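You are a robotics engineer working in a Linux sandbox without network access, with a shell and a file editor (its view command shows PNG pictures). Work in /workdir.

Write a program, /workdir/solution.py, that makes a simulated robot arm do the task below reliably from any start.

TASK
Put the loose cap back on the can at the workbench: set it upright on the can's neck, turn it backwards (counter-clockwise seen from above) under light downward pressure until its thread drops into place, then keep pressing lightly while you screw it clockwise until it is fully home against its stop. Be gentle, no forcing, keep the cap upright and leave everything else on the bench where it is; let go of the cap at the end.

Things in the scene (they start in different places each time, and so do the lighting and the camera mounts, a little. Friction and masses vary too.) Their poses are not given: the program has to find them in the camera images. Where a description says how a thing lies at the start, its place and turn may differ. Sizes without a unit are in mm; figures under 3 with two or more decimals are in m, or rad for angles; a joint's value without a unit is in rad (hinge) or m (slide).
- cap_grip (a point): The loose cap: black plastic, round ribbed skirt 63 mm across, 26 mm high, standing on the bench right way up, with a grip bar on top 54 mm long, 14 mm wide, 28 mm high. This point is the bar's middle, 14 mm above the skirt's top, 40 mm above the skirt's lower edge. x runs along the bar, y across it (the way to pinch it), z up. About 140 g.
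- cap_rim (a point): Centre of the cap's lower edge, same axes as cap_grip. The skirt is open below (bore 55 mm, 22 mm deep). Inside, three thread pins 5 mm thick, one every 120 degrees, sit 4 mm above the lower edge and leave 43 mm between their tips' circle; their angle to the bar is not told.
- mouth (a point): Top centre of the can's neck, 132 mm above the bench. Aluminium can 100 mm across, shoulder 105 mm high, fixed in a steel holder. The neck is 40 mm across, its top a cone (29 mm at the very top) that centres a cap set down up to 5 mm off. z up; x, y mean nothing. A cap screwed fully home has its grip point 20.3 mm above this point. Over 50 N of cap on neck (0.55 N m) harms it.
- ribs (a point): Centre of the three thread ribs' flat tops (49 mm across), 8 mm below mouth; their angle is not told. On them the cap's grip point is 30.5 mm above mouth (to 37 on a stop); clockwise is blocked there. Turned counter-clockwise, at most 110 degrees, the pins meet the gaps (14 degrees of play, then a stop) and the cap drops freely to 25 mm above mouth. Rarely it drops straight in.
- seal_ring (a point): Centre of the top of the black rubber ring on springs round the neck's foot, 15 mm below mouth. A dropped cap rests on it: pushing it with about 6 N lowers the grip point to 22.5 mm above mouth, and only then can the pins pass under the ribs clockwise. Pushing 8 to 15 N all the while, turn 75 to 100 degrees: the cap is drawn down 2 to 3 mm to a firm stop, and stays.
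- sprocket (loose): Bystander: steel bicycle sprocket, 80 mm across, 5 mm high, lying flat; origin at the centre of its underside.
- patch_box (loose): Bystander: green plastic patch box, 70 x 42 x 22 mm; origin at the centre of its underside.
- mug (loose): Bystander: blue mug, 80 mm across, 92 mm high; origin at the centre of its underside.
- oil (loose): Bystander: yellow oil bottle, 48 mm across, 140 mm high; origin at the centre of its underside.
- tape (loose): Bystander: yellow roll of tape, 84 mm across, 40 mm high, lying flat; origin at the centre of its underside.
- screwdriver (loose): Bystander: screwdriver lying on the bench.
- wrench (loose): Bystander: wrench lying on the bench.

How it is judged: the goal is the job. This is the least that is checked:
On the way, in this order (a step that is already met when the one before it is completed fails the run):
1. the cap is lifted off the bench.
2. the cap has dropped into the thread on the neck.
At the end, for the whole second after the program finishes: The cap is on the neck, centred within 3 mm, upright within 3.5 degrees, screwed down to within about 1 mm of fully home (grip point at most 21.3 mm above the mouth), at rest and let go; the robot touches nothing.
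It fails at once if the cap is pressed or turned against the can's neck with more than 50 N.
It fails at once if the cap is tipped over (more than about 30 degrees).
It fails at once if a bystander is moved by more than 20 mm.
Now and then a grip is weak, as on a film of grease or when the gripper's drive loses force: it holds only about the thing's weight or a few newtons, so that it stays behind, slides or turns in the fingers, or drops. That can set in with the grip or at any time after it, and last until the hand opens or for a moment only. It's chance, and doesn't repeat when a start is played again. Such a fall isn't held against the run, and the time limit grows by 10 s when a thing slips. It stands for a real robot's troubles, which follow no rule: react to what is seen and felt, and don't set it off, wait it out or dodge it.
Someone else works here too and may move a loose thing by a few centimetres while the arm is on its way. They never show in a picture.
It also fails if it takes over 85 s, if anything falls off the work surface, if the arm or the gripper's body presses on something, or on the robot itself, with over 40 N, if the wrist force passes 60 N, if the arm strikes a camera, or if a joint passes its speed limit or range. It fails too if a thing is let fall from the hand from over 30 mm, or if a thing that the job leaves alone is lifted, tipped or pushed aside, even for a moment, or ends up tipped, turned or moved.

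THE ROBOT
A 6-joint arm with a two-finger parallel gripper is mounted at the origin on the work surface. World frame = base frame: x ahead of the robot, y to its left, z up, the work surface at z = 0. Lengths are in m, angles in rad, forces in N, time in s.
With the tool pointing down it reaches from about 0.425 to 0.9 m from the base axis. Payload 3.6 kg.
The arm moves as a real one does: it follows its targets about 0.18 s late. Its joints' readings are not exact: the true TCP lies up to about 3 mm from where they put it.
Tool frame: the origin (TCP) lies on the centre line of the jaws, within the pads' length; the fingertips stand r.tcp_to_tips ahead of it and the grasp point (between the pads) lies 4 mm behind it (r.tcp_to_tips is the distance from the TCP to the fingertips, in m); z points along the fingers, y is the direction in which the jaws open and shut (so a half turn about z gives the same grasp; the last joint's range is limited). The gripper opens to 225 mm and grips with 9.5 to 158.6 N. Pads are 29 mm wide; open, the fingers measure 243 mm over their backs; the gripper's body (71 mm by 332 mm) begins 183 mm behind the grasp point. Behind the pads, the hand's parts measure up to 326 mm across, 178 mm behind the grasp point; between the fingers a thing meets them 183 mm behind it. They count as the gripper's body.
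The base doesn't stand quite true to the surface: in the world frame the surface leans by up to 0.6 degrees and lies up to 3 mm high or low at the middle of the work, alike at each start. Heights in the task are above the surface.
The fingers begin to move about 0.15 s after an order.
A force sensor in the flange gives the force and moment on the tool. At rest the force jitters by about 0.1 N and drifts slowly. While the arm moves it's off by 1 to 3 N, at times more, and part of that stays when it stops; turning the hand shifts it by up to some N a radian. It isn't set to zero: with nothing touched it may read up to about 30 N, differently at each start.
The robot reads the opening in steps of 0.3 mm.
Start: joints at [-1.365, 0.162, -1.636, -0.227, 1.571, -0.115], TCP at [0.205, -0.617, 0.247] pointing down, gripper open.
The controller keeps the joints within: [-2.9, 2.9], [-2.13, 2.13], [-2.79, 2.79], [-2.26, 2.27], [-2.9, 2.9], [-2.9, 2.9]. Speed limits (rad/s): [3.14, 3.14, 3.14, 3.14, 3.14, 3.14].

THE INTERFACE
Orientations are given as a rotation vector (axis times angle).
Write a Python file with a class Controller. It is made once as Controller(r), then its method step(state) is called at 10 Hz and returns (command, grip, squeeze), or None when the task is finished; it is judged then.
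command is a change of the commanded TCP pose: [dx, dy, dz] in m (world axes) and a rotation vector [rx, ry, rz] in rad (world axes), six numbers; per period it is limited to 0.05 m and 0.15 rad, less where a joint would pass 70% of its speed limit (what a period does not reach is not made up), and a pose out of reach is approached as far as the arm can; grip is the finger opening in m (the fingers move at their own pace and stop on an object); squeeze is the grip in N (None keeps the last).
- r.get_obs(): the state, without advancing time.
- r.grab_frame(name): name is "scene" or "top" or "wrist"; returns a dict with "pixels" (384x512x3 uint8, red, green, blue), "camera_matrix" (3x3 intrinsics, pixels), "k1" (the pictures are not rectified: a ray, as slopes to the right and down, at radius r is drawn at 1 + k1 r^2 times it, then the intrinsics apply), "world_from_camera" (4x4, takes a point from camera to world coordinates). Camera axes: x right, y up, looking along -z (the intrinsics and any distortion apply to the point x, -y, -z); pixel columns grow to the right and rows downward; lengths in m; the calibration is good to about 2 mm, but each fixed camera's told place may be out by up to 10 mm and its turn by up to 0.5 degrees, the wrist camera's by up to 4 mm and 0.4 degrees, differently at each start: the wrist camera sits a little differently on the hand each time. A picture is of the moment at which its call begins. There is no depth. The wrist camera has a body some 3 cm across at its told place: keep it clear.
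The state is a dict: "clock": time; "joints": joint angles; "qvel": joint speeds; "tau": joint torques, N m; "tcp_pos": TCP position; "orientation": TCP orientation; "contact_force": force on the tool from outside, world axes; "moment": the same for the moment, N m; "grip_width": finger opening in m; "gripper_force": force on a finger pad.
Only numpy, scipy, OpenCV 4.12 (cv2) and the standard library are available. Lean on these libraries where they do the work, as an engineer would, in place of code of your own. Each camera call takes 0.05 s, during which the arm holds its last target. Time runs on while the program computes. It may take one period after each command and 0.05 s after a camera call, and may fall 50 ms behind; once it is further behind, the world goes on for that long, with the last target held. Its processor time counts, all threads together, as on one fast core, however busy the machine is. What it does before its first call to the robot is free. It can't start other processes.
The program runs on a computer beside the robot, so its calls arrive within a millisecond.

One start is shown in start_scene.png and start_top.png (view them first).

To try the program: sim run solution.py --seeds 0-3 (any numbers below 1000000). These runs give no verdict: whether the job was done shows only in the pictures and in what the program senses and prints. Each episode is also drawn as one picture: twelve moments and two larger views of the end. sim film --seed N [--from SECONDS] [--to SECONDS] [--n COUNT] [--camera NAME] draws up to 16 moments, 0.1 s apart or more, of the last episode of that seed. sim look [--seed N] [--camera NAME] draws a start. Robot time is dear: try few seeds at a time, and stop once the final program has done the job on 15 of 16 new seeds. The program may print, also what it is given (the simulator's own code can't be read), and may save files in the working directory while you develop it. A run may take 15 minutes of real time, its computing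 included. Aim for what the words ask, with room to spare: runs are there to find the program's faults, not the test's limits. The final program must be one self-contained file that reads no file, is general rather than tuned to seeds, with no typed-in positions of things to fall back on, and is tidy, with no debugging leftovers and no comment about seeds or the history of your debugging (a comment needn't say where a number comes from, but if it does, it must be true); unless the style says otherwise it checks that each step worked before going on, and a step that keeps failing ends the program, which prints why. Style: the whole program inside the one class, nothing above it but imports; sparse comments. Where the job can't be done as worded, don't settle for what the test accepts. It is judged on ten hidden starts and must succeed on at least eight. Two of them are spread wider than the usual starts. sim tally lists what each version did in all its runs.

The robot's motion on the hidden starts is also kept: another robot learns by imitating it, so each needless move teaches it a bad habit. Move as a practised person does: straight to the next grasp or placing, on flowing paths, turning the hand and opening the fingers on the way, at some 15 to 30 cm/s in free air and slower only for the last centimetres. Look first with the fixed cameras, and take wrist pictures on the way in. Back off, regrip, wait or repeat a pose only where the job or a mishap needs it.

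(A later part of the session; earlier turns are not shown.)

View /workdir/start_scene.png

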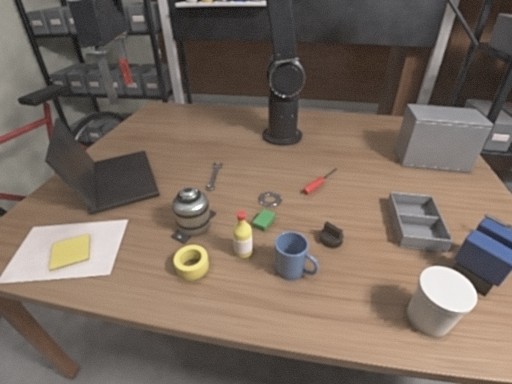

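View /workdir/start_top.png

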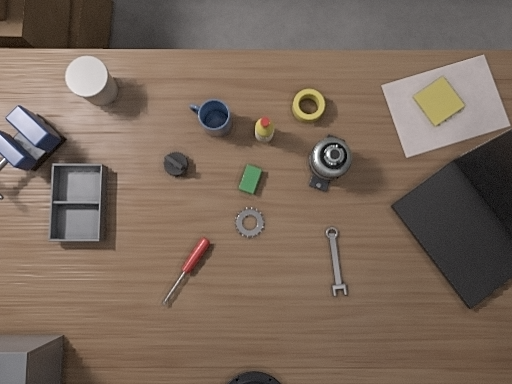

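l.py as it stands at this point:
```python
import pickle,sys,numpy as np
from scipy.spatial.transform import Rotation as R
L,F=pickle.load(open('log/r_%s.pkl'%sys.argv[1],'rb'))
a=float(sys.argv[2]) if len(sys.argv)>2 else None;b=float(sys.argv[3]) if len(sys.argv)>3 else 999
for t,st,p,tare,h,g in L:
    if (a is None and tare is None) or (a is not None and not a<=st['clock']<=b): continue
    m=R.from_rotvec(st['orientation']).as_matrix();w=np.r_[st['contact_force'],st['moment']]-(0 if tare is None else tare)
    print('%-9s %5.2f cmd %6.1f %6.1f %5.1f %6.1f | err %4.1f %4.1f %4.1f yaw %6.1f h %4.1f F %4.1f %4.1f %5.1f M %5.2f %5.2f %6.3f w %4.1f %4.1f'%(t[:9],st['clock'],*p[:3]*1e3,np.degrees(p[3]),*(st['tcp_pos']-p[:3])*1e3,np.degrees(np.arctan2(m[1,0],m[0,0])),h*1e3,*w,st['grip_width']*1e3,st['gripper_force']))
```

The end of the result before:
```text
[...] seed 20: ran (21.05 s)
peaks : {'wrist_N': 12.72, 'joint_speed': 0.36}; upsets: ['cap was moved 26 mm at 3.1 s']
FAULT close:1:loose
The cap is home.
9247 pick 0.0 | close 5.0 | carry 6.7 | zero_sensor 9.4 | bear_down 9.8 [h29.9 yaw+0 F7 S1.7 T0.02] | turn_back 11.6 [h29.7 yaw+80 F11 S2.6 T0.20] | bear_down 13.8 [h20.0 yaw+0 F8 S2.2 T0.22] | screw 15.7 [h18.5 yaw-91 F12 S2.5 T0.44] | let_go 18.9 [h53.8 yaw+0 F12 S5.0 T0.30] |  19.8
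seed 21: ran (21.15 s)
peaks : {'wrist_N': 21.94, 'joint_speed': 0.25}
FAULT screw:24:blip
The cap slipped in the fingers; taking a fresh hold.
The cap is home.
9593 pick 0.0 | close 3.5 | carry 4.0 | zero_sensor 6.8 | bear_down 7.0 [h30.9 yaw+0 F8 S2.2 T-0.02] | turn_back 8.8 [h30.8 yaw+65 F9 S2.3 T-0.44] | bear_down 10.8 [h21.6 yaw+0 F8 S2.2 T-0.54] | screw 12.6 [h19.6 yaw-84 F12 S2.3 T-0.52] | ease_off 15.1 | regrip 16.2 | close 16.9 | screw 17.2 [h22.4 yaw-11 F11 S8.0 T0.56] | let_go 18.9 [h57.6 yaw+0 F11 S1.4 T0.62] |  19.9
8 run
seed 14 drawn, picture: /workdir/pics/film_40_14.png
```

```bash
cd /workdir; python3 l.py 5496 9.3 13.4 ; echo; python3 l.py 5501 9.2 18.0 | awk 'NR<30 || NR>36'; echo;  python3 l.py 9593 16.7 19.2
```

```bash
cd /workdir; python3 l.py 8511 9.5 21.7 | cut -c1-16,44-; python3 l.py 8609 17.6 20.2
```

View /workdir/pics/film_40_15.png

```text
bear_down  9.30 cmd  603.8 -242.6 168.4  -12.5 | err  0.0 -0.3  2.7 yaw  -12.5 h 41.0 F  0.1  0.3   0.4 M -0.03  0.01 -0.019 w 13.9 11.0
bear_down  9.40 cmd  603.8 -242.6 167.6  -12.5 | err  0.1 -0.3  2.6 yaw  -12.5 h 40.2 F -0.1  0.1   0.0 M -0.02 -0.02 -0.011 w 13.9 11.0
bear_down  9.50 cmd  603.8 -242.6 166.8  -12.5 | err  0.0 -0.3  2.6 yaw  -12.5 h 39.4 F -0.3  0.1   0.2 M -0.00 -0.01  0.002 w 13.9 11.0
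bear_down  9.60 cmd  603.8 -242.6 166.0  -12.5 | err  0.0 -0.3  2.6 yaw  -12.5 h 38.6 F -0.1  0.2   0.4 M -0.00  0.03  0.005 w 13.9 11.0
bear_down  9.70 cmd  603.8 -242.6 165.2  -12.5 | err  0.0 -0.3  2.6 yaw  -12.5 h 37.8 F -0.7  0.2   0.4 M  0.00  0.00 -0.013 w 13.9 11.0
bear_down  9.80 cmd  603.8 -242.6 164.4  -12.5 | err  0.0 -0.3  2.6 yaw  -12.5 h 37.0 F -0.1  0.4   0.2 M -0.00  0.02 -0.010 w 13.9 11.0
bear_down  9.90 cmd  603.8 -242.6 163.6  -12.5 | err  0.0 -0.3  2.6 yaw  -12.5 h 36.2 F -0.0 -0.0   0.6 M -0.01  0.03 -0.026 w 13.9 11.0
bear_down 10.00 cmd  603.8 -242.6 162.8  -12.5 | err  0.0 -0.3  2.6 yaw  -12.5 h 35.4 F -0.1  0.2   0.1 M -0.01  0.01  0.017 w 13.9 11.0
bear_down 10.10 cmd  603.8 -242.6 162.0  -12.5 | err  0.0 -0.3  2.6 yaw  -12.5 h 34.6 F  0.1  0.2   0.1 M -0.03 -0.01 -0.011 w 13.9 11.0
bear_down 10.20 cmd  603.8 -242.6 161.2  -12.5 | err  0.0 -0.3  2.7 yaw  -12.5 h 33.8 F -0.1  0.3  -0.1 M  0.01 -0.00 -0.006 w 13.9 11.0
bear_down 10.30 cmd  603.8 -242.6 160.4  -12.5 | err  0.0 -0.3  2.6 yaw  -12.5 h 33.0 F -0.2 -0.1   0.1 M -0.01  0.02 -0.001 w 13.9 11.0
bear_down 10.40 cmd  603.8 -242.6 159.6  -12.5 | err  0.0 -0.3  2.6 yaw  -12.5 h 32.2 F -0.2  0.3  -0.3 M  0.02 -0.01 -0.010 w 13.9 11.0
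bear_down 10.50 cmd  603.8 -242.6 158.8  -12.5 | err  0.0 -0.3  2.6 yaw  -12.5 h 31.4 F -0.1  0.3   0.2 M  0.01  0.01 -0.009 w 13.9 11.0
bear_down 10.60 cmd  603.8 -242.6 159.2  -12.5 | err  0.4 -0.4  1.9 yaw  -12.5 h 31.1 F -0.8  0.6   5.2 M  0.21  0.34 -0.002 w 13.9 11.0
ease_off  10.70 cmd  603.8 -242.6 159.9  -12.5 | err  0.7 -0.6  1.0 yaw  -12.5 h 30.9 F -2.2  0.8   9.7 M  0.35  0.90  0.008 w 13.9 11.0
ease_off  10.80 cmd  603.8 -242.6 160.6  -12.5 | err  0.8 -0.7  0.3 yaw  -12.5 h 30.9 F -1.9  0.9   9.6 M  0.36  0.79  0.012 w 13.9 11.0
ease_off  10.90 cmd  603.8 -242.6 161.3  -12.5 | err  0.8 -0.7 -0.4 yaw  -12.5 h 30.9 F -1.8  1.0   9.9 M  0.33  0.74 -0.009 w 13.9 11.0
ease_off  11.00 cmd  603.8 -242.6 162.0  -12.5 | err  0.8 -0.7 -1.1 yaw  -12.5 h 30.9 F -1.8  0.8   9.5 M  0.34  0.74  0.006 w 13.9 11.0
ease_off  11.10 cmd  603.8 -242.6 162.7  -12.5 | err  0.8 -0.7 -1.8 yaw  -12.5 h 30.9 F -1.8  0.7   9.6 M  0.32  0.74  0.001 w 13.9 11.0
ease_off  11.20 cmd  603.8 -242.6 163.4  -12.5 | err  0.8 -0.7 -2.5 yaw  -12.5 h 30.9 F -1.6  1.0   9.6 M  0.33  0.75  0.001 w 13.9 11.0
ease_off  11.30 cmd  603.8 -242.6 164.1  -12.5 | err  0.8 -0.7 -3.2 yaw  -12.5 h 30.9 F -1.1  0.6  10.2 M  0.23  0.55 -0.001 w 13.9 11.0
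ease_off  11.40 cmd  603.8 -242.6 164.8  -12.5 | err  0.6 -0.6 -4.0 yaw  -12.5 h 30.8 F  3.2 -1.4  14.3 M -0.66 -1.12 -0.025 w 13.9 11.0
ease_off  11.50 cmd  603.8 -242.6 165.5  -12.5 | err  0.5 -0.5 -4.7 yaw  -12.5 h 30.8 F  3.5 -1.8  14.8 M -0.74 -1.35 -0.034 w 13.9 11.0
ease_off  11.60 cmd  603.8 -242.6 166.2  -12.5 | err  0.2 -0.4 -5.4 yaw  -12.5 h 30.8 F  3.4 -1.8  13.7 M -0.66 -1.26 -0.023 w 13.9 11.0
ease_off  11.70 cmd  603.8 -242.6 166.9  -12.5 | err -0.1 -0.2 -6.1 yaw  -12.5 h 30.8 F  3.0 -1.7  12.6 M -0.63 -1.17 -0.033 w 13.9 11.0
ease_off  11.80 cmd  603.8 -242.6 167.6  -12.5 | err -0.4 -0.1 -6.8 yaw  -12.5 h 30.8 F  3.0 -1.3  11.4 M -0.55 -1.15 -0.033 w 13.9 11.0
regrip    11.90 cmd  603.8 -242.6 167.6  -12.5 | err -0.6  0.0 -6.7 yaw  -12.5 h 30.9 F  2.8 -0.9  10.7 M -0.45 -1.05 -0.005 w 13.9 11.0
regrip    12.00 cmd  603.8 -242.6 167.6  -12.5 | err -0.8  0.2 -6.7 yaw  -12.5 h 30.9 F  1.9 -0.6   9.9 M -0.40 -0.87 -0.021 w 13.9 11.0
regrip    12.10 cmd  603.8 -242.6 167.6  -12.5 | err -1.6  0.6 -7.2 yaw  -12.5 h 30.4 F -0.1  0.4   2.0 M -0.01  0.01  0.001 w 16.9  0.0
regrip    12.20 cmd  603.8 -242.6 166.4  -12.5 | err -2.5  1.1 -6.0 yaw  -12.5 h 30.4 F -1.0  0.4  -0.1 M -0.01  0.09 -0.022 w 27.1  0.0
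regrip    12.30 cmd  603.8 -242.6 165.2  -12.5 | err -1.5  0.6 -2.0 yaw  -12.5 h 33.2 F -0.2  0.4   1.1 M -0.01 -0.02 -0.012 w 29.6  0.0
regrip    12.40 cmd  603.8 -242.6 164.0  -12.5 | err -0.8  0.2  0.8 yaw  -12.5 h 34.8 F -0.4 -0.1   1.6 M  0.00 -0.01  0.005 w 29.9  0.0
regrip    12.50 cmd  603.8 -242.6 162.8  -12.5 | err -0.8  0.2  2.1 yaw  -12.5 h 34.9 F -0.3  0.3   0.7 M -0.01 -0.01 -0.008 w 29.9  0.0
regrip    12.60 cmd  603.8 -242.6 161.6  -12.5 | err -0.8  0.2  3.3 yaw  -12.5 h 34.9 F -0.2  0.2   0.8 M  0.01 -0.03 -0.003 w 29.9  0.0
regrip    12.70 cmd  603.8 -242.6 160.5  -12.5 | err  0.3 -0.4  5.2 yaw  -12.5 h 35.7 F  0.5  0.2   0.2 M -0.03 -0.02 -0.008 w 29.9  0.0
close     12.80 cmd  603.8 -242.6 160.5  -12.5 | err  2.0 -1.3  6.5 yaw  -12.5 h 37.0 F -0.0  0.2   0.3 M  0.02 -0.00  0.005 w 29.9  0.0
close     12.90 cmd  603.8 -242.6 160.5  -12.5 | err  2.2 -1.5  6.0 yaw  -12.5 h 36.5 F -0.4  0.7   0.9 M  0.00  0.02 -0.005 w 29.9  0.0
close     13.00 cmd  603.8 -242.6 160.5  -12.5 | err  1.5 -1.0  4.9 yaw  -12.5 h 35.4 F -0.2  0.5   0.8 M  0.03 -0.00 -0.023 w 27.1  0.0
close     13.10 cmd  603.8 -242.6 160.5  -12.5 | err  1.1 -0.9  4.0 yaw  -12.5 h 34.5 F -0.0  0.3   1.0 M  0.02 -0.02  0.006 w 15.2  0.0
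turn_back 13.20 cmd  603.7 -242.6 160.7  -11.1 | err  1.3 -1.0  3.3 yaw  -12.5 h 34.1 F -2.4  0.9  11.0 M  0.33  0.98  0.010 w 13.9 11.0
turn_back 13.30 cmd  603.6 -242.6 160.8   -8.2 | err  1.5 -1.0  3.3 yaw  -12.4 h 34.1 F -2.0  0.7  10.5 M  0.32  0.77 -0.029 w 13.9 11.0
turn_back 13.40 cmd  603.6 -242.6 160.9   -4.5 | err  1.5 -1.1  3.2 yaw  -11.6 h 34.1 F  0.2  0.5   9.4 M  0.12 -0.20 -0.054 w 13.9 11.0

bear_down  9.20 cmd  569.5  229.4 159.3  -24.8 | err  0.9 -0.1  1.7 yaw  -24.8 h 31.0 F -1.2 -1.1   7.9 M -0.35  0.34 -0.001 w 13.9 11.0
turn_back  9.30 cmd  569.5  229.4 159.5  -23.3 | err  0.9 -0.1  1.5 yaw  -24.8 h 31.0 F -1.6 -1.2   8.9 M -0.35  0.50 -0.036 w 13.9 11.0
turn_back  9.40 cmd  569.5  229.4 159.5  -20.5 | err  1.0 -0.0  1.5 yaw  -24.8 h 31.0 F -1.4 -1.1   9.0 M -0.27  0.47  0.007 w 13.9 11.0
turn_back  9.50 cmd  569.5  229.4 159.5  -16.7 | err  1.0 -0.0  1.4 yaw  -24.4 h 31.0 F -0.8 -0.6   8.5 M -0.08  0.07 -0.082 w 13.9 11.0
turn_back  9.60 cmd  569.5  229.4 159.6  -13.0 | err  1.0 -0.0  1.4 yaw  -22.4 h 31.0 F -1.4 -1.6   8.9 M -0.14  0.11 -0.064 w 13.9 11.0
bear_down  9.70 cmd  569.5  229.4 159.1  -13.0 | err  0.8 -0.0  1.7 yaw  -19.4 h 30.8 F -0.4 -0.5   1.8 M  0.13 -0.01  0.038 w 14.4  0.1
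bear_down  9.80 cmd  569.5  229.4 158.8  -13.0 | err  0.6 -0.1  1.8 yaw  -16.3 h 30.6 F -0.5 -1.0   2.1 M  0.03  0.00  0.047 w 14.7  0.4
bear_down  9.90 cmd  569.5  229.4 158.6  -13.0 | err  0.4 -0.2  1.8 yaw  -14.5 h 30.4 F -1.3 -1.4   3.2 M -0.01  0.09  0.054 w 14.7  0.2
bear_down 10.00 cmd  569.5  229.4 158.0  -13.0 | err -0.0 -0.3  1.5 yaw  -13.7 h 29.5 F -0.7 -1.0   2.1 M  0.04  0.03  0.081 w 14.7  0.0
bear_down 10.10 cmd  569.5  229.4 158.0  -13.0 | err -0.3 -0.3  1.0 yaw  -13.3 h 29.0 F -1.5 -1.0   1.9 M -0.13  0.35  0.088 w 14.7  0.7
bear_down 10.20 cmd  569.5  229.3 157.8  -13.0 | err  0.1 -0.3  1.1 yaw  -13.2 h 28.9 F -1.8 -1.1   4.3 M -0.08  0.55  0.150 w 14.7  2.5
bear_down 10.30 cmd  569.5  229.3 157.7  -13.0 | err  0.2 -0.2  1.1 yaw  -13.1 h 28.8 F -2.1 -1.1   5.1 M -0.09  0.62  0.147 w 14.7  2.8
bear_down 10.40 cmd  569.4  229.3 157.5  -13.0 | err  0.3 -0.2  1.1 yaw  -13.1 h 28.7 F -2.3 -1.2   6.1 M -0.17  0.66  0.145 w 14.7  3.0
bear_down 10.50 cmd  569.4  229.3 157.4  -13.0 | err  0.4 -0.2  1.2 yaw  -13.0 h 28.6 F -2.4 -1.5   6.8 M -0.25  0.72  0.186 w 14.7  3.5
bear_down 10.60 cmd  569.3  229.3 157.3  -13.0 | err  0.5 -0.2  1.2 yaw  -13.0 h 28.5 F -2.3 -1.8   7.3 M -0.31  0.69  0.198 w 14.7  4.1
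bear_down 10.70 cmd  569.3  229.3 157.3  -13.0 | err  0.6 -0.1  1.2 yaw  -13.0 h 28.5 F -2.4 -1.9   8.0 M -0.33  0.77  0.217 w 14.7  4.3
bear_down 10.80 cmd  569.2  229.2 157.2  -13.0 | err  0.6 -0.1  1.3 yaw  -13.0 h 28.5 F -2.6 -1.9   7.9 M -0.33  0.70  0.217 w 14.7  4.8
ease_off  10.90 cmd  569.2  229.2 157.9  -13.0 | err  0.6 -0.1  0.5 yaw  -13.0 h 28.4 F -2.5 -2.3   8.5 M -0.37  0.76  0.232 w 14.7  5.0
ease_off  11.00 cmd  569.2  229.2 158.6  -13.0 | err  0.6 -0.1 -0.2 yaw  -13.0 h 28.4 F -2.4 -2.1   8.6 M -0.38  0.75  0.227 w 14.7  5.1
ease_off  11.10 cmd  569.2  229.2 159.3  -13.0 | err  0.6 -0.1 -0.9 yaw  -13.0 h 28.4 F -2.4 -2.1   8.6 M -0.36  0.77  0.241 w 14.7  5.1
ease_off  11.20 cmd  569.2  229.2 160.0  -13.0 | err  0.6 -0.1 -1.6 yaw  -13.0 h 28.4 F -2.5 -2.0   8.7 M -0.38  0.77  0.219 w 14.7  5.1
ease_off  11.30 cmd  569.2  229.2 160.7  -13.0 | err  0.6 -0.1 -2.3 yaw  -13.0 h 28.4 F -2.4 -1.9   8.6 M -0.37  0.75  0.232 w 14.7  5.1
ease_off  11.40 cmd  569.2  229.2 161.4  -13.0 | err  0.6 -0.1 -3.0 yaw  -13.0 h 28.4 F -2.7 -2.1   8.6 M -0.36  0.76  0.227 w 14.7  5.1
ease_off  11.50 cmd  569.2  229.2 162.1  -13.0 | err  0.5 -0.1 -3.8 yaw  -13.0 h 28.3 F -1.6 -1.4   9.9 M -0.18  0.34  0.210 w 14.7  5.4
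ease_off  11.60 cmd  569.2  229.2 162.8  -13.0 | err -0.1 -0.2 -4.8 yaw  -13.0 h 28.0 F  1.1  0.9   8.2 M  0.66 -0.74  0.278 w 14.7  7.2
ease_off  11.70 cmd  569.2  229.2 163.5  -13.0 | err -0.7 -0.4 -5.9 yaw  -13.0 h 27.6 F  1.6  2.8   9.8 M  1.45 -0.82  0.257 w 14.7  7.8
ease_off  11.80 cmd  569.2  229.2 164.2  -13.0 | err -1.2 -0.5 -6.8 yaw  -13.0 h 27.3 F  3.2  2.8   7.5 M  1.55 -1.29  0.269 w 14.7  8.4
ease_off  11.90 cmd  569.2  229.2 164.9  -13.0 | err -1.5 -0.6 -7.5 yaw  -13.0 h 27.4 F -0.5  1.8   8.4 M  1.00  0.22  0.168 w 14.7  4.0
regrip    12.00 cmd  569.2  229.2 164.9  -14.6 | err -2.7 -1.0 -8.2 yaw  -13.0 h 26.7 F -0.6 -1.1   2.3 M  0.07  0.06  0.112 w 14.7  1.4
close     12.80 cmd  569.2  229.2 160.5  -14.6 | err  2.0  0.3  5.3 yaw  -14.6 h 35.8 F -0.3 -0.5   1.7 M  0.07 -0.01  0.073 w 29.9  0.0
close     12.90 cmd  569.2  229.2 160.5  -14.6 | err  2.3  0.3  5.2 yaw  -14.6 h 35.7 F -0.2 -0.4   1.6 M  0.08  0.01  0.057 w 27.1  0.0
close     13.00 cmd  569.2  229.2 160.5  -14.6 | err  1.5  0.1  4.2 yaw  -14.6 h 34.7 F -0.4 -2.5   1.3 M -0.14 -0.06  0.076 w 15.5  1.3
turn_back 13.10 cmd  569.0  229.0 160.6  -13.2 | err  1.7 -0.2  3.8 yaw  -14.6 h 34.5 F -3.2 -5.6   9.1 M -1.76  1.13  0.178 w 14.4 10.8
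turn_back 13.20 cmd  568.9  228.7 160.7  -10.3 | err  1.9  0.1  3.8 yaw  -14.6 h 34.5 F -2.8 -5.9   9.2 M -1.74  1.01  0.175 w 14.4 10.9
turn_back 13.30 cmd  568.7  228.4 160.8   -6.6 | err  2.0  0.4  3.6 yaw  -14.1 h 34.4 F -3.4 -6.1  10.7 M -1.93  1.14  0.150 w 14.4 10.9
turn_back 13.40 cmd  568.7  228.4 160.6   -2.9 | err  1.7  0.4  3.5 yaw  -12.1 h 34.2 F -0.9 -2.8   4.7 M -0.52  0.06  0.104 w 14.1 11.0
turn_back 13.50 cmd  568.7  228.5 160.5    0.9 | err  1.4  0.3  3.3 yaw   -9.2 h 33.8 F  0.4  0.9   3.9 M  0.67 -0.13  0.037 w 13.9 11.0
turn_back 13.60 cmd  568.7  228.5 160.4    4.6 | err  1.2  0.2  3.2 yaw   -5.8 h 33.6 F  0.5  0.3   3.5 M  0.78 -0.04  0.054 w 13.9 11.0
turn_back 13.70 cmd  568.7  228.6 160.4    8.3 | err  1.1  0.1  3.1 yaw   -2.1 h 33.5 F -0.2  0.0   4.1 M  0.84  0.06  0.078 w 13.9 11.0
turn_back 13.80 cmd  568.7  228.7 160.3   12.0 | err  1.0  0.0  3.1 yaw    1.6 h 33.4 F -0.3  0.8   4.0 M  0.85  0.12  0.085 w 13.9 11.0
turn_back 13.90 cmd  568.7  228.9 160.1   14.4 | err  1.1 -0.1  3.2 yaw    5.3 h 33.4 F -1.8  2.5   2.5 M  1.52  0.46  0.052 w 13.9 11.0
bear_down 14.00 cmd  568.7  229.1 159.3   14.4 | err  1.3 -0.3  4.2 yaw    8.8 h 33.6 F  1.7  2.4   1.2 M  1.45 -0.53 -0.226 w 14.4 11.3
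bear_down 14.10 cmd  568.7  229.2 159.4   14.4 | err  1.6 -0.4  4.3 yaw   11.7 h 33.7 F  0.4  0.9   4.6 M  1.25 -0.16 -0.232 w 15.2 11.7
bear_down 14.20 cmd  568.8  229.3 159.3   14.4 | err  1.7 -0.4  4.4 yaw   13.2 h 33.7 F  0.4  0.1   6.5 M  0.96 -0.14 -0.302 w 15.8 12.1
bear_down 14.30 cmd  568.8  229.4 159.2   14.4 | err  1.7 -0.6  3.9 yaw   13.8 h 33.1 F  1.0  1.5   6.3 M  1.26 -0.37 -0.270 w 16.1 11.9
bear_down 14.40 cmd  568.8  229.6 158.6   14.4 | err  1.6 -0.7  4.2 yaw   14.0 h 32.8 F  1.0  1.3   6.7 M  1.22 -0.35 -0.255 w 16.1 12.1
bear_down 14.50 cmd  568.8  229.7 158.2   14.4 | err  1.7 -0.8  4.5 yaw   14.0 h 32.7 F  0.5  0.8   7.9 M  1.13 -0.05 -0.276 w 16.3 12.1
ease_off  14.60 cmd  568.8  229.7 158.9   14.4 | err  1.9 -0.8  3.6 yaw   14.0 h 32.5 F -0.4  1.2   9.0 M  1.33  0.23 -0.267 w 16.3 12.1
ease_off  14.70 cmd  568.8  229.7 159.6   14.4 | err  1.9 -0.7  2.5 yaw   14.0 h 32.1 F -0.3  1.3   8.3 M  1.40  0.24 -0.260 w 16.3 12.1
ease_off  14.80 cmd  568.8  229.7 160.3   14.4 | err  1.9 -0.7  1.8 yaw   14.0 h 32.1 F -0.4  1.7   5.5 M  1.42  0.21 -0.275 w 16.3 12.1
ease_off  14.90 cmd  568.8  229.7 161.0   14.4 | err  1.8 -0.7  1.1 yaw   14.1 h 32.1 F  0.2  0.4   5.1 M  0.93 -0.04 -0.291 w 16.3 12.2
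ease_off  15.00 cmd  568.8  229.7 161.7   14.4 | err  1.8 -0.5  0.4 yaw   14.2 h 32.1 F  0.8 -0.5   5.2 M  0.72 -0.27 -0.321 w 16.3 12.3
ease_off  15.10 cmd  568.8  229.7 162.4   14.4 | err  1.5 -0.5 -0.5 yaw   14.3 h 32.0 F  3.8  0.0   9.4 M  0.76 -1.33 -0.259 w 16.3 12.0
ease_off  15.20 cmd  568.8  229.7 163.1   14.4 | err  1.1 -0.7 -1.5 yaw   14.3 h 31.6 F  6.9 -1.5  10.6 M  0.27 -2.50 -0.245 w 16.3 12.0
ease_off  15.30 cmd  568.8  229.7 163.8   14.4 | err  0.4 -0.9 -2.6 yaw   14.3 h 31.2 F 10.0 -1.3   8.1 M  0.35 -3.82 -0.169 w 16.3 11.3
ease_off  15.40 cmd  568.8  229.7 164.5   14.4 | err -0.2 -1.0 -3.7 yaw   14.3 h 30.8 F 11.0 -1.1   8.9 M  0.37 -4.01 -0.213 w 16.3 11.6
ease_off  15.50 cmd  568.8  229.7 165.2   14.4 | err -0.7 -1.1 -4.5 yaw   14.3 h 30.7 F  9.9 -0.0   6.4 M  0.77 -3.76 -0.161 w 16.6 11.3
ease_off  15.60 cmd  568.8  229.7 165.9   14.4 | err -0.9 -1.2 -5.2 yaw   14.3 h 30.8 F  9.5 -0.6   5.5 M  0.59 -3.56 -0.161 w 16.6 11.2
ease_off  15.70 cmd  568.8  229.7 166.6   14.4 | err -1.0 -1.2 -5.7 yaw   14.3 h 30.9 F 10.9 -0.3   4.7 M  0.67 -4.09 -0.176 w 16.6 11.3
regrip    15.80 cmd  568.8  229.7 166.6    9.9 | err -1.2 -1.2 -5.5 yaw   14.3 h 31.1 F  9.9 -0.0   5.8 M  0.74 -3.71 -0.198 w 16.6 11.3
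regrip    15.90 cmd  568.8  229.7 166.6    8.3 | err -1.3 -1.3 -5.4 yaw   14.3 h 31.3 F 10.7  0.0   4.5 M  0.68 -4.02 -0.146 w 16.6 11.3
regrip    16.00 cmd  568.8  229.7 166.6    8.3 | err -2.3 -1.5 -6.0 yaw   12.4 h 30.6 F -0.6 -2.8   0.3 M -0.06  0.16  0.142 w 19.1  0.0
regrip    16.10 cmd  568.8  229.7 165.4    8.3 | err -2.8 -1.7 -5.1 yaw   10.4 h 30.3 F -0.1 -1.7   1.2 M  0.16  0.05  0.155 w 28.3  0.0
regrip    16.20 cmd  568.8  229.7 164.2    8.3 | err -3.3 -1.8 -4.2 yaw    9.2 h 30.0 F -0.5 -1.5   1.1 M  0.09  0.07  0.142 w 29.6  0.0
regrip    16.30 cmd  568.8  229.7 163.0    8.3 | err -2.6 -1.6 -1.8 yaw    8.7 h 31.2 F -0.3 -2.0   1.1 M  0.10  0.05  0.150 w 29.9  0.0
regrip    16.40 cmd  568.8  229.7 161.8    8.3 | err -2.3 -1.5  0.1 yaw    8.5 h 31.9 F -0.2 -1.5   1.7 M  0.10  0.06  0.158 w 29.9  0.0
regrip    16.50 cmd  568.8  229.7 160.6    8.3 | err -2.1 -1.5  1.4 yaw    8.4 h 32.0 F -0.6 -1.9  -0.4 M  0.11  0.12  0.150 w 29.9  0.0
regrip    16.60 cmd  568.8  229.7 160.5    8.3 | err -0.2 -0.7  2.8 yaw    8.4 h 33.3 F -0.7 -1.7   1.2 M  0.12  0.03  0.152 w 29.9  0.0
close     16.70 cmd  568.8  229.7 160.5    8.3 | err  1.5 -0.1  4.0 yaw    8.4 h 34.5 F -0.7 -1.4   1.5 M  0.11  0.06  0.163 w 29.9  0.0
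close     16.80 cmd  568.8  229.7 160.5    8.3 | err  2.5  0.2  4.6 yaw    8.3 h 35.1 F -0.7 -1.8   1.5 M  0.10  0.06  0.137 w 29.9  0.0
close     16.90 cmd  568.8  229.7 160.5    8.3 | err  2.4  0.2  4.3 yaw    8.3 h 34.8 F -0.2 -1.1   0.9 M  0.12  0.10  0.135 w 27.1  0.0
close     17.00 cmd  568.8  229.7 160.5    8.3 | err  1.5  0.1  3.3 yaw    8.3 h 33.8 F -1.1 -0.8   2.8 M -0.01  0.05  0.067 w 15.5  4.4
bear_down 17.10 cmd  568.8  229.7 160.1    8.3 | err  1.1  0.3  3.4 yaw    8.3 h 33.5 F -0.1 -2.5   3.2 M -0.22 -0.12 -0.011 w 14.1 10.9
bear_down 17.20 cmd  568.8  229.7 160.0    8.3 | err  1.0  0.2  3.4 yaw    8.3 h 33.3 F  0.4 -2.1   4.5 M -0.18 -0.32 -0.002 w 14.1 10.9
bear_down 17.30 cmd  568.9  229.7 159.8    8.3 | err  0.9  0.2  3.3 yaw    8.3 h 33.1 F  1.3 -2.3   4.8 M -0.10 -0.63  0.010 w 14.1 10.9
bear_down 17.40 cmd  569.0  229.7 159.2    8.3 | err  0.8  0.3  3.5 yaw    8.3 h 32.7 F  2.1 -1.9   5.3 M -0.06 -0.94  0.025 w 14.1 10.9
bear_down 17.50 cmd  569.1  229.7 158.6    8.3 | err  0.5  0.2  3.4 yaw    8.3 h 31.9 F  3.0 -1.6   6.5 M -0.08 -1.30  0.014 w 14.1 10.9
bear_down 17.60 cmd  569.3  229.7 158.3    8.3 | err  0.4  0.2  3.0 yaw    8.3 h 31.3 F  2.6 -1.8   7.5 M -0.11 -1.24 -0.004 w 14.1 10.9
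bear_down 17.70 cmd  569.4  229.7 158.0    8.3 | err  0.4  0.2  2.7 yaw    8.3 h 30.7 F  1.8 -1.6   8.1 M -0.14 -0.96 -0.000 w 14.1 10.9
screw     17.80 cmd  569.4  229.7 157.7    6.9 | err  0.4  0.3  2.5 yaw    8.3 h 30.2 F  1.6 -2.0   8.6 M -0.17 -0.68  0.017 w 14.1 10.9
screw     17.90 cmd  569.4  229.7 157.4    4.0 | err  0.4  0.3  2.4 yaw    8.3 h 29.8 F  0.5 -2.1   8.7 M -0.23 -0.46  0.026 w 14.1 10.9
screw     18.00 cmd  569.4  229.7 156.9   -0.3 | err  0.3  0.3  2.5 yaw    7.4 h 29.4 F  1.6 -2.2   7.9 M -0.11 -0.67  0.150 w 13.9 11.0

regrip    16.75 cmd  586.0  157.0 152.5  -43.2 | err -2.5 -0.6 -0.6 yaw  -43.5 h 21.9 F  0.3 -0.3   1.8 M -0.01 -0.03  0.129 w 29.9  0.0
close     16.85 cmd  586.0  157.0 152.5  -43.2 | err -2.4 -0.6 -0.3 yaw  -43.4 h 22.2 F  0.0 -0.1   1.2 M -0.01 -0.00  0.121 w 29.9  0.0
close     16.95 cmd  586.0  157.0 152.5  -43.2 | err -2.0 -0.5 -0.1 yaw  -43.3 h 22.4 F -0.1 -0.3   0.8 M -0.05  0.05  0.140 w 29.9  0.0
close     17.05 cmd  586.0  157.0 152.5  -43.2 | err -0.7 -0.3  0.7 yaw  -43.3 h 23.2 F  0.6  0.4   1.8 M  0.00  0.03  0.120 w 27.1  0.0
close     17.15 cmd  586.0  157.0 152.5  -43.2 | err  0.1 -0.2  1.2 yaw  -43.3 h 23.7 F  0.4  0.2   1.7 M -0.01  0.04  0.126 w 15.2  0.0
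screw     17.25 cmd  585.8  156.8 151.9  -43.2 | err  0.3 -0.1  1.9 yaw  -43.3 h 23.8 F -3.4 -3.2   3.3 M -1.09  1.32  0.114 w 13.9 11.0
screw     17.35 cmd  585.5  156.6 151.1  -43.2 | err  0.8  0.1  2.8 yaw  -43.3 h 23.9 F -5.8 -3.2   1.2 M -1.14  2.20  0.080 w 13.9 11.0
screw     17.45 cmd  585.0  156.4 150.3  -43.2 | err  1.4  0.3  3.6 yaw  -43.3 h 23.9 F -7.4 -3.4  -0.6 M -1.19  2.79  0.086 w 13.9 11.0
screw     17.55 cmd  584.5  156.3 149.5  -43.2 | err  2.2  0.5  4.6 yaw  -43.3 h 24.1 F -7.8 -3.0  -4.7 M -1.09  3.07  0.103 w 14.1 11.0
screw     17.65 cmd  584.1  156.1 148.7  -43.2 | err  2.9  0.7  5.3 yaw  -43.3 h 24.0 F -8.0 -2.5   0.8 M -0.91  3.08  0.146 w 14.1 11.0
screw     17.75 cmd  583.6  156.0 148.1  -43.2 | err  3.6  0.9  5.7 yaw  -43.2 h 23.8 F -7.0 -1.2   4.2 M -0.51  2.61  0.113 w 14.1 11.0
screw     17.85 cmd  583.3  156.0 147.9  -43.2 | err  4.2  1.0  5.7 yaw  -43.2 h 23.6 F -6.4 -1.2   7.4 M -0.39  2.29  0.127 w 13.9 11.0
screw     17.95 cmd  583.0  155.9 147.8  -44.7 | err  4.5  1.0  5.5 yaw  -43.2 h 23.3 F -5.8 -1.1   8.9 M -0.36  2.11  0.141 w 13.9 11.0
screw     18.05 cmd  582.8  155.9 147.6  -46.1 | err  4.6  1.1  5.3 yaw  -43.2 h 22.9 F -4.1 -1.0   9.4 M -0.36  1.64  0.112 w 13.9 11.0
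screw     18.15 cmd  582.6  155.8 147.7  -47.4 | err  4.6  1.1  4.9 yaw  -43.5 h 22.6 F -3.1 -1.6  10.0 M -0.42  1.06  0.264 w 13.9 11.0
screw     18.25 cmd  582.6  155.8 147.7  -48.8 | err  4.7  1.1  4.9 yaw  -44.6 h 22.6 F -1.2 -0.7  10.3 M -0.17  0.37  0.307 w 13.9 11.0
screw     18.35 cmd  582.6  155.8 147.4  -50.2 | err  4.8  1.1  5.2 yaw  -45.9 h 22.5 F -0.4 -0.5   9.8 M -0.11  0.18  0.325 w 13.9 11.1
screw     18.45 cmd  582.6  155.8 147.5  -51.6 | err  4.8  1.1  5.0 yaw  -47.3 h 22.5 F  0.5 -0.2  10.1 M -0.09 -0.01  0.333 w 13.9 11.0
screw     18.55 cmd  582.6  155.8 147.4  -52.9 | err  4.8  1.1  5.0 yaw  -48.6 h 22.4 F  0.7 -0.3  10.0 M -0.09  0.02  0.331 w 13.9 11.0
screw     18.65 cmd  582.6  155.8 147.4  -54.3 | err  4.7  1.1  5.0 yaw  -50.0 h 22.4 F -0.2  0.2  10.6 M -0.09  0.03  0.352 w 13.9 11.0
screw     18.75 cmd  582.6  155.8 147.1  -55.7 | err  4.8  1.1  5.3 yaw  -51.4 h 22.4 F  0.8 -0.2   9.9 M -0.10 -0.06  0.371 w 13.9 11.0
screw     18.85 cmd  582.6  155.8 147.2  -53.9 | err  4.8  1.1  5.2 yaw  -52.7 h 22.4 F  1.1 -1.5  10.0 M -0.32 -0.19  0.556 w 14.1 11.1
let_go    18.95 cmd  582.6  155.8 147.7  -53.9 | err  4.9  1.1  4.7 yaw  -53.9 h 22.4 F  0.7 -1.9  10.4 M -0.56 -0.11  0.594 w 14.4 11.3
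let_go    19.05 cmd  582.6  155.8 148.0  -53.9 | err  4.9  1.1  4.4 yaw  -53.9 h 22.4 F  0.5 -1.7  10.8 M -0.56 -0.06  0.621 w 14.4 11.4
let_go    19.15 cmd  582.6  155.8 155.0  -53.9 | err  4.6  1.1 -2.9 yaw  -53.9 h 22.2 F  0.1 -1.2   1.7 M -0.10  0.06  0.182 w 17.5  0.0
```

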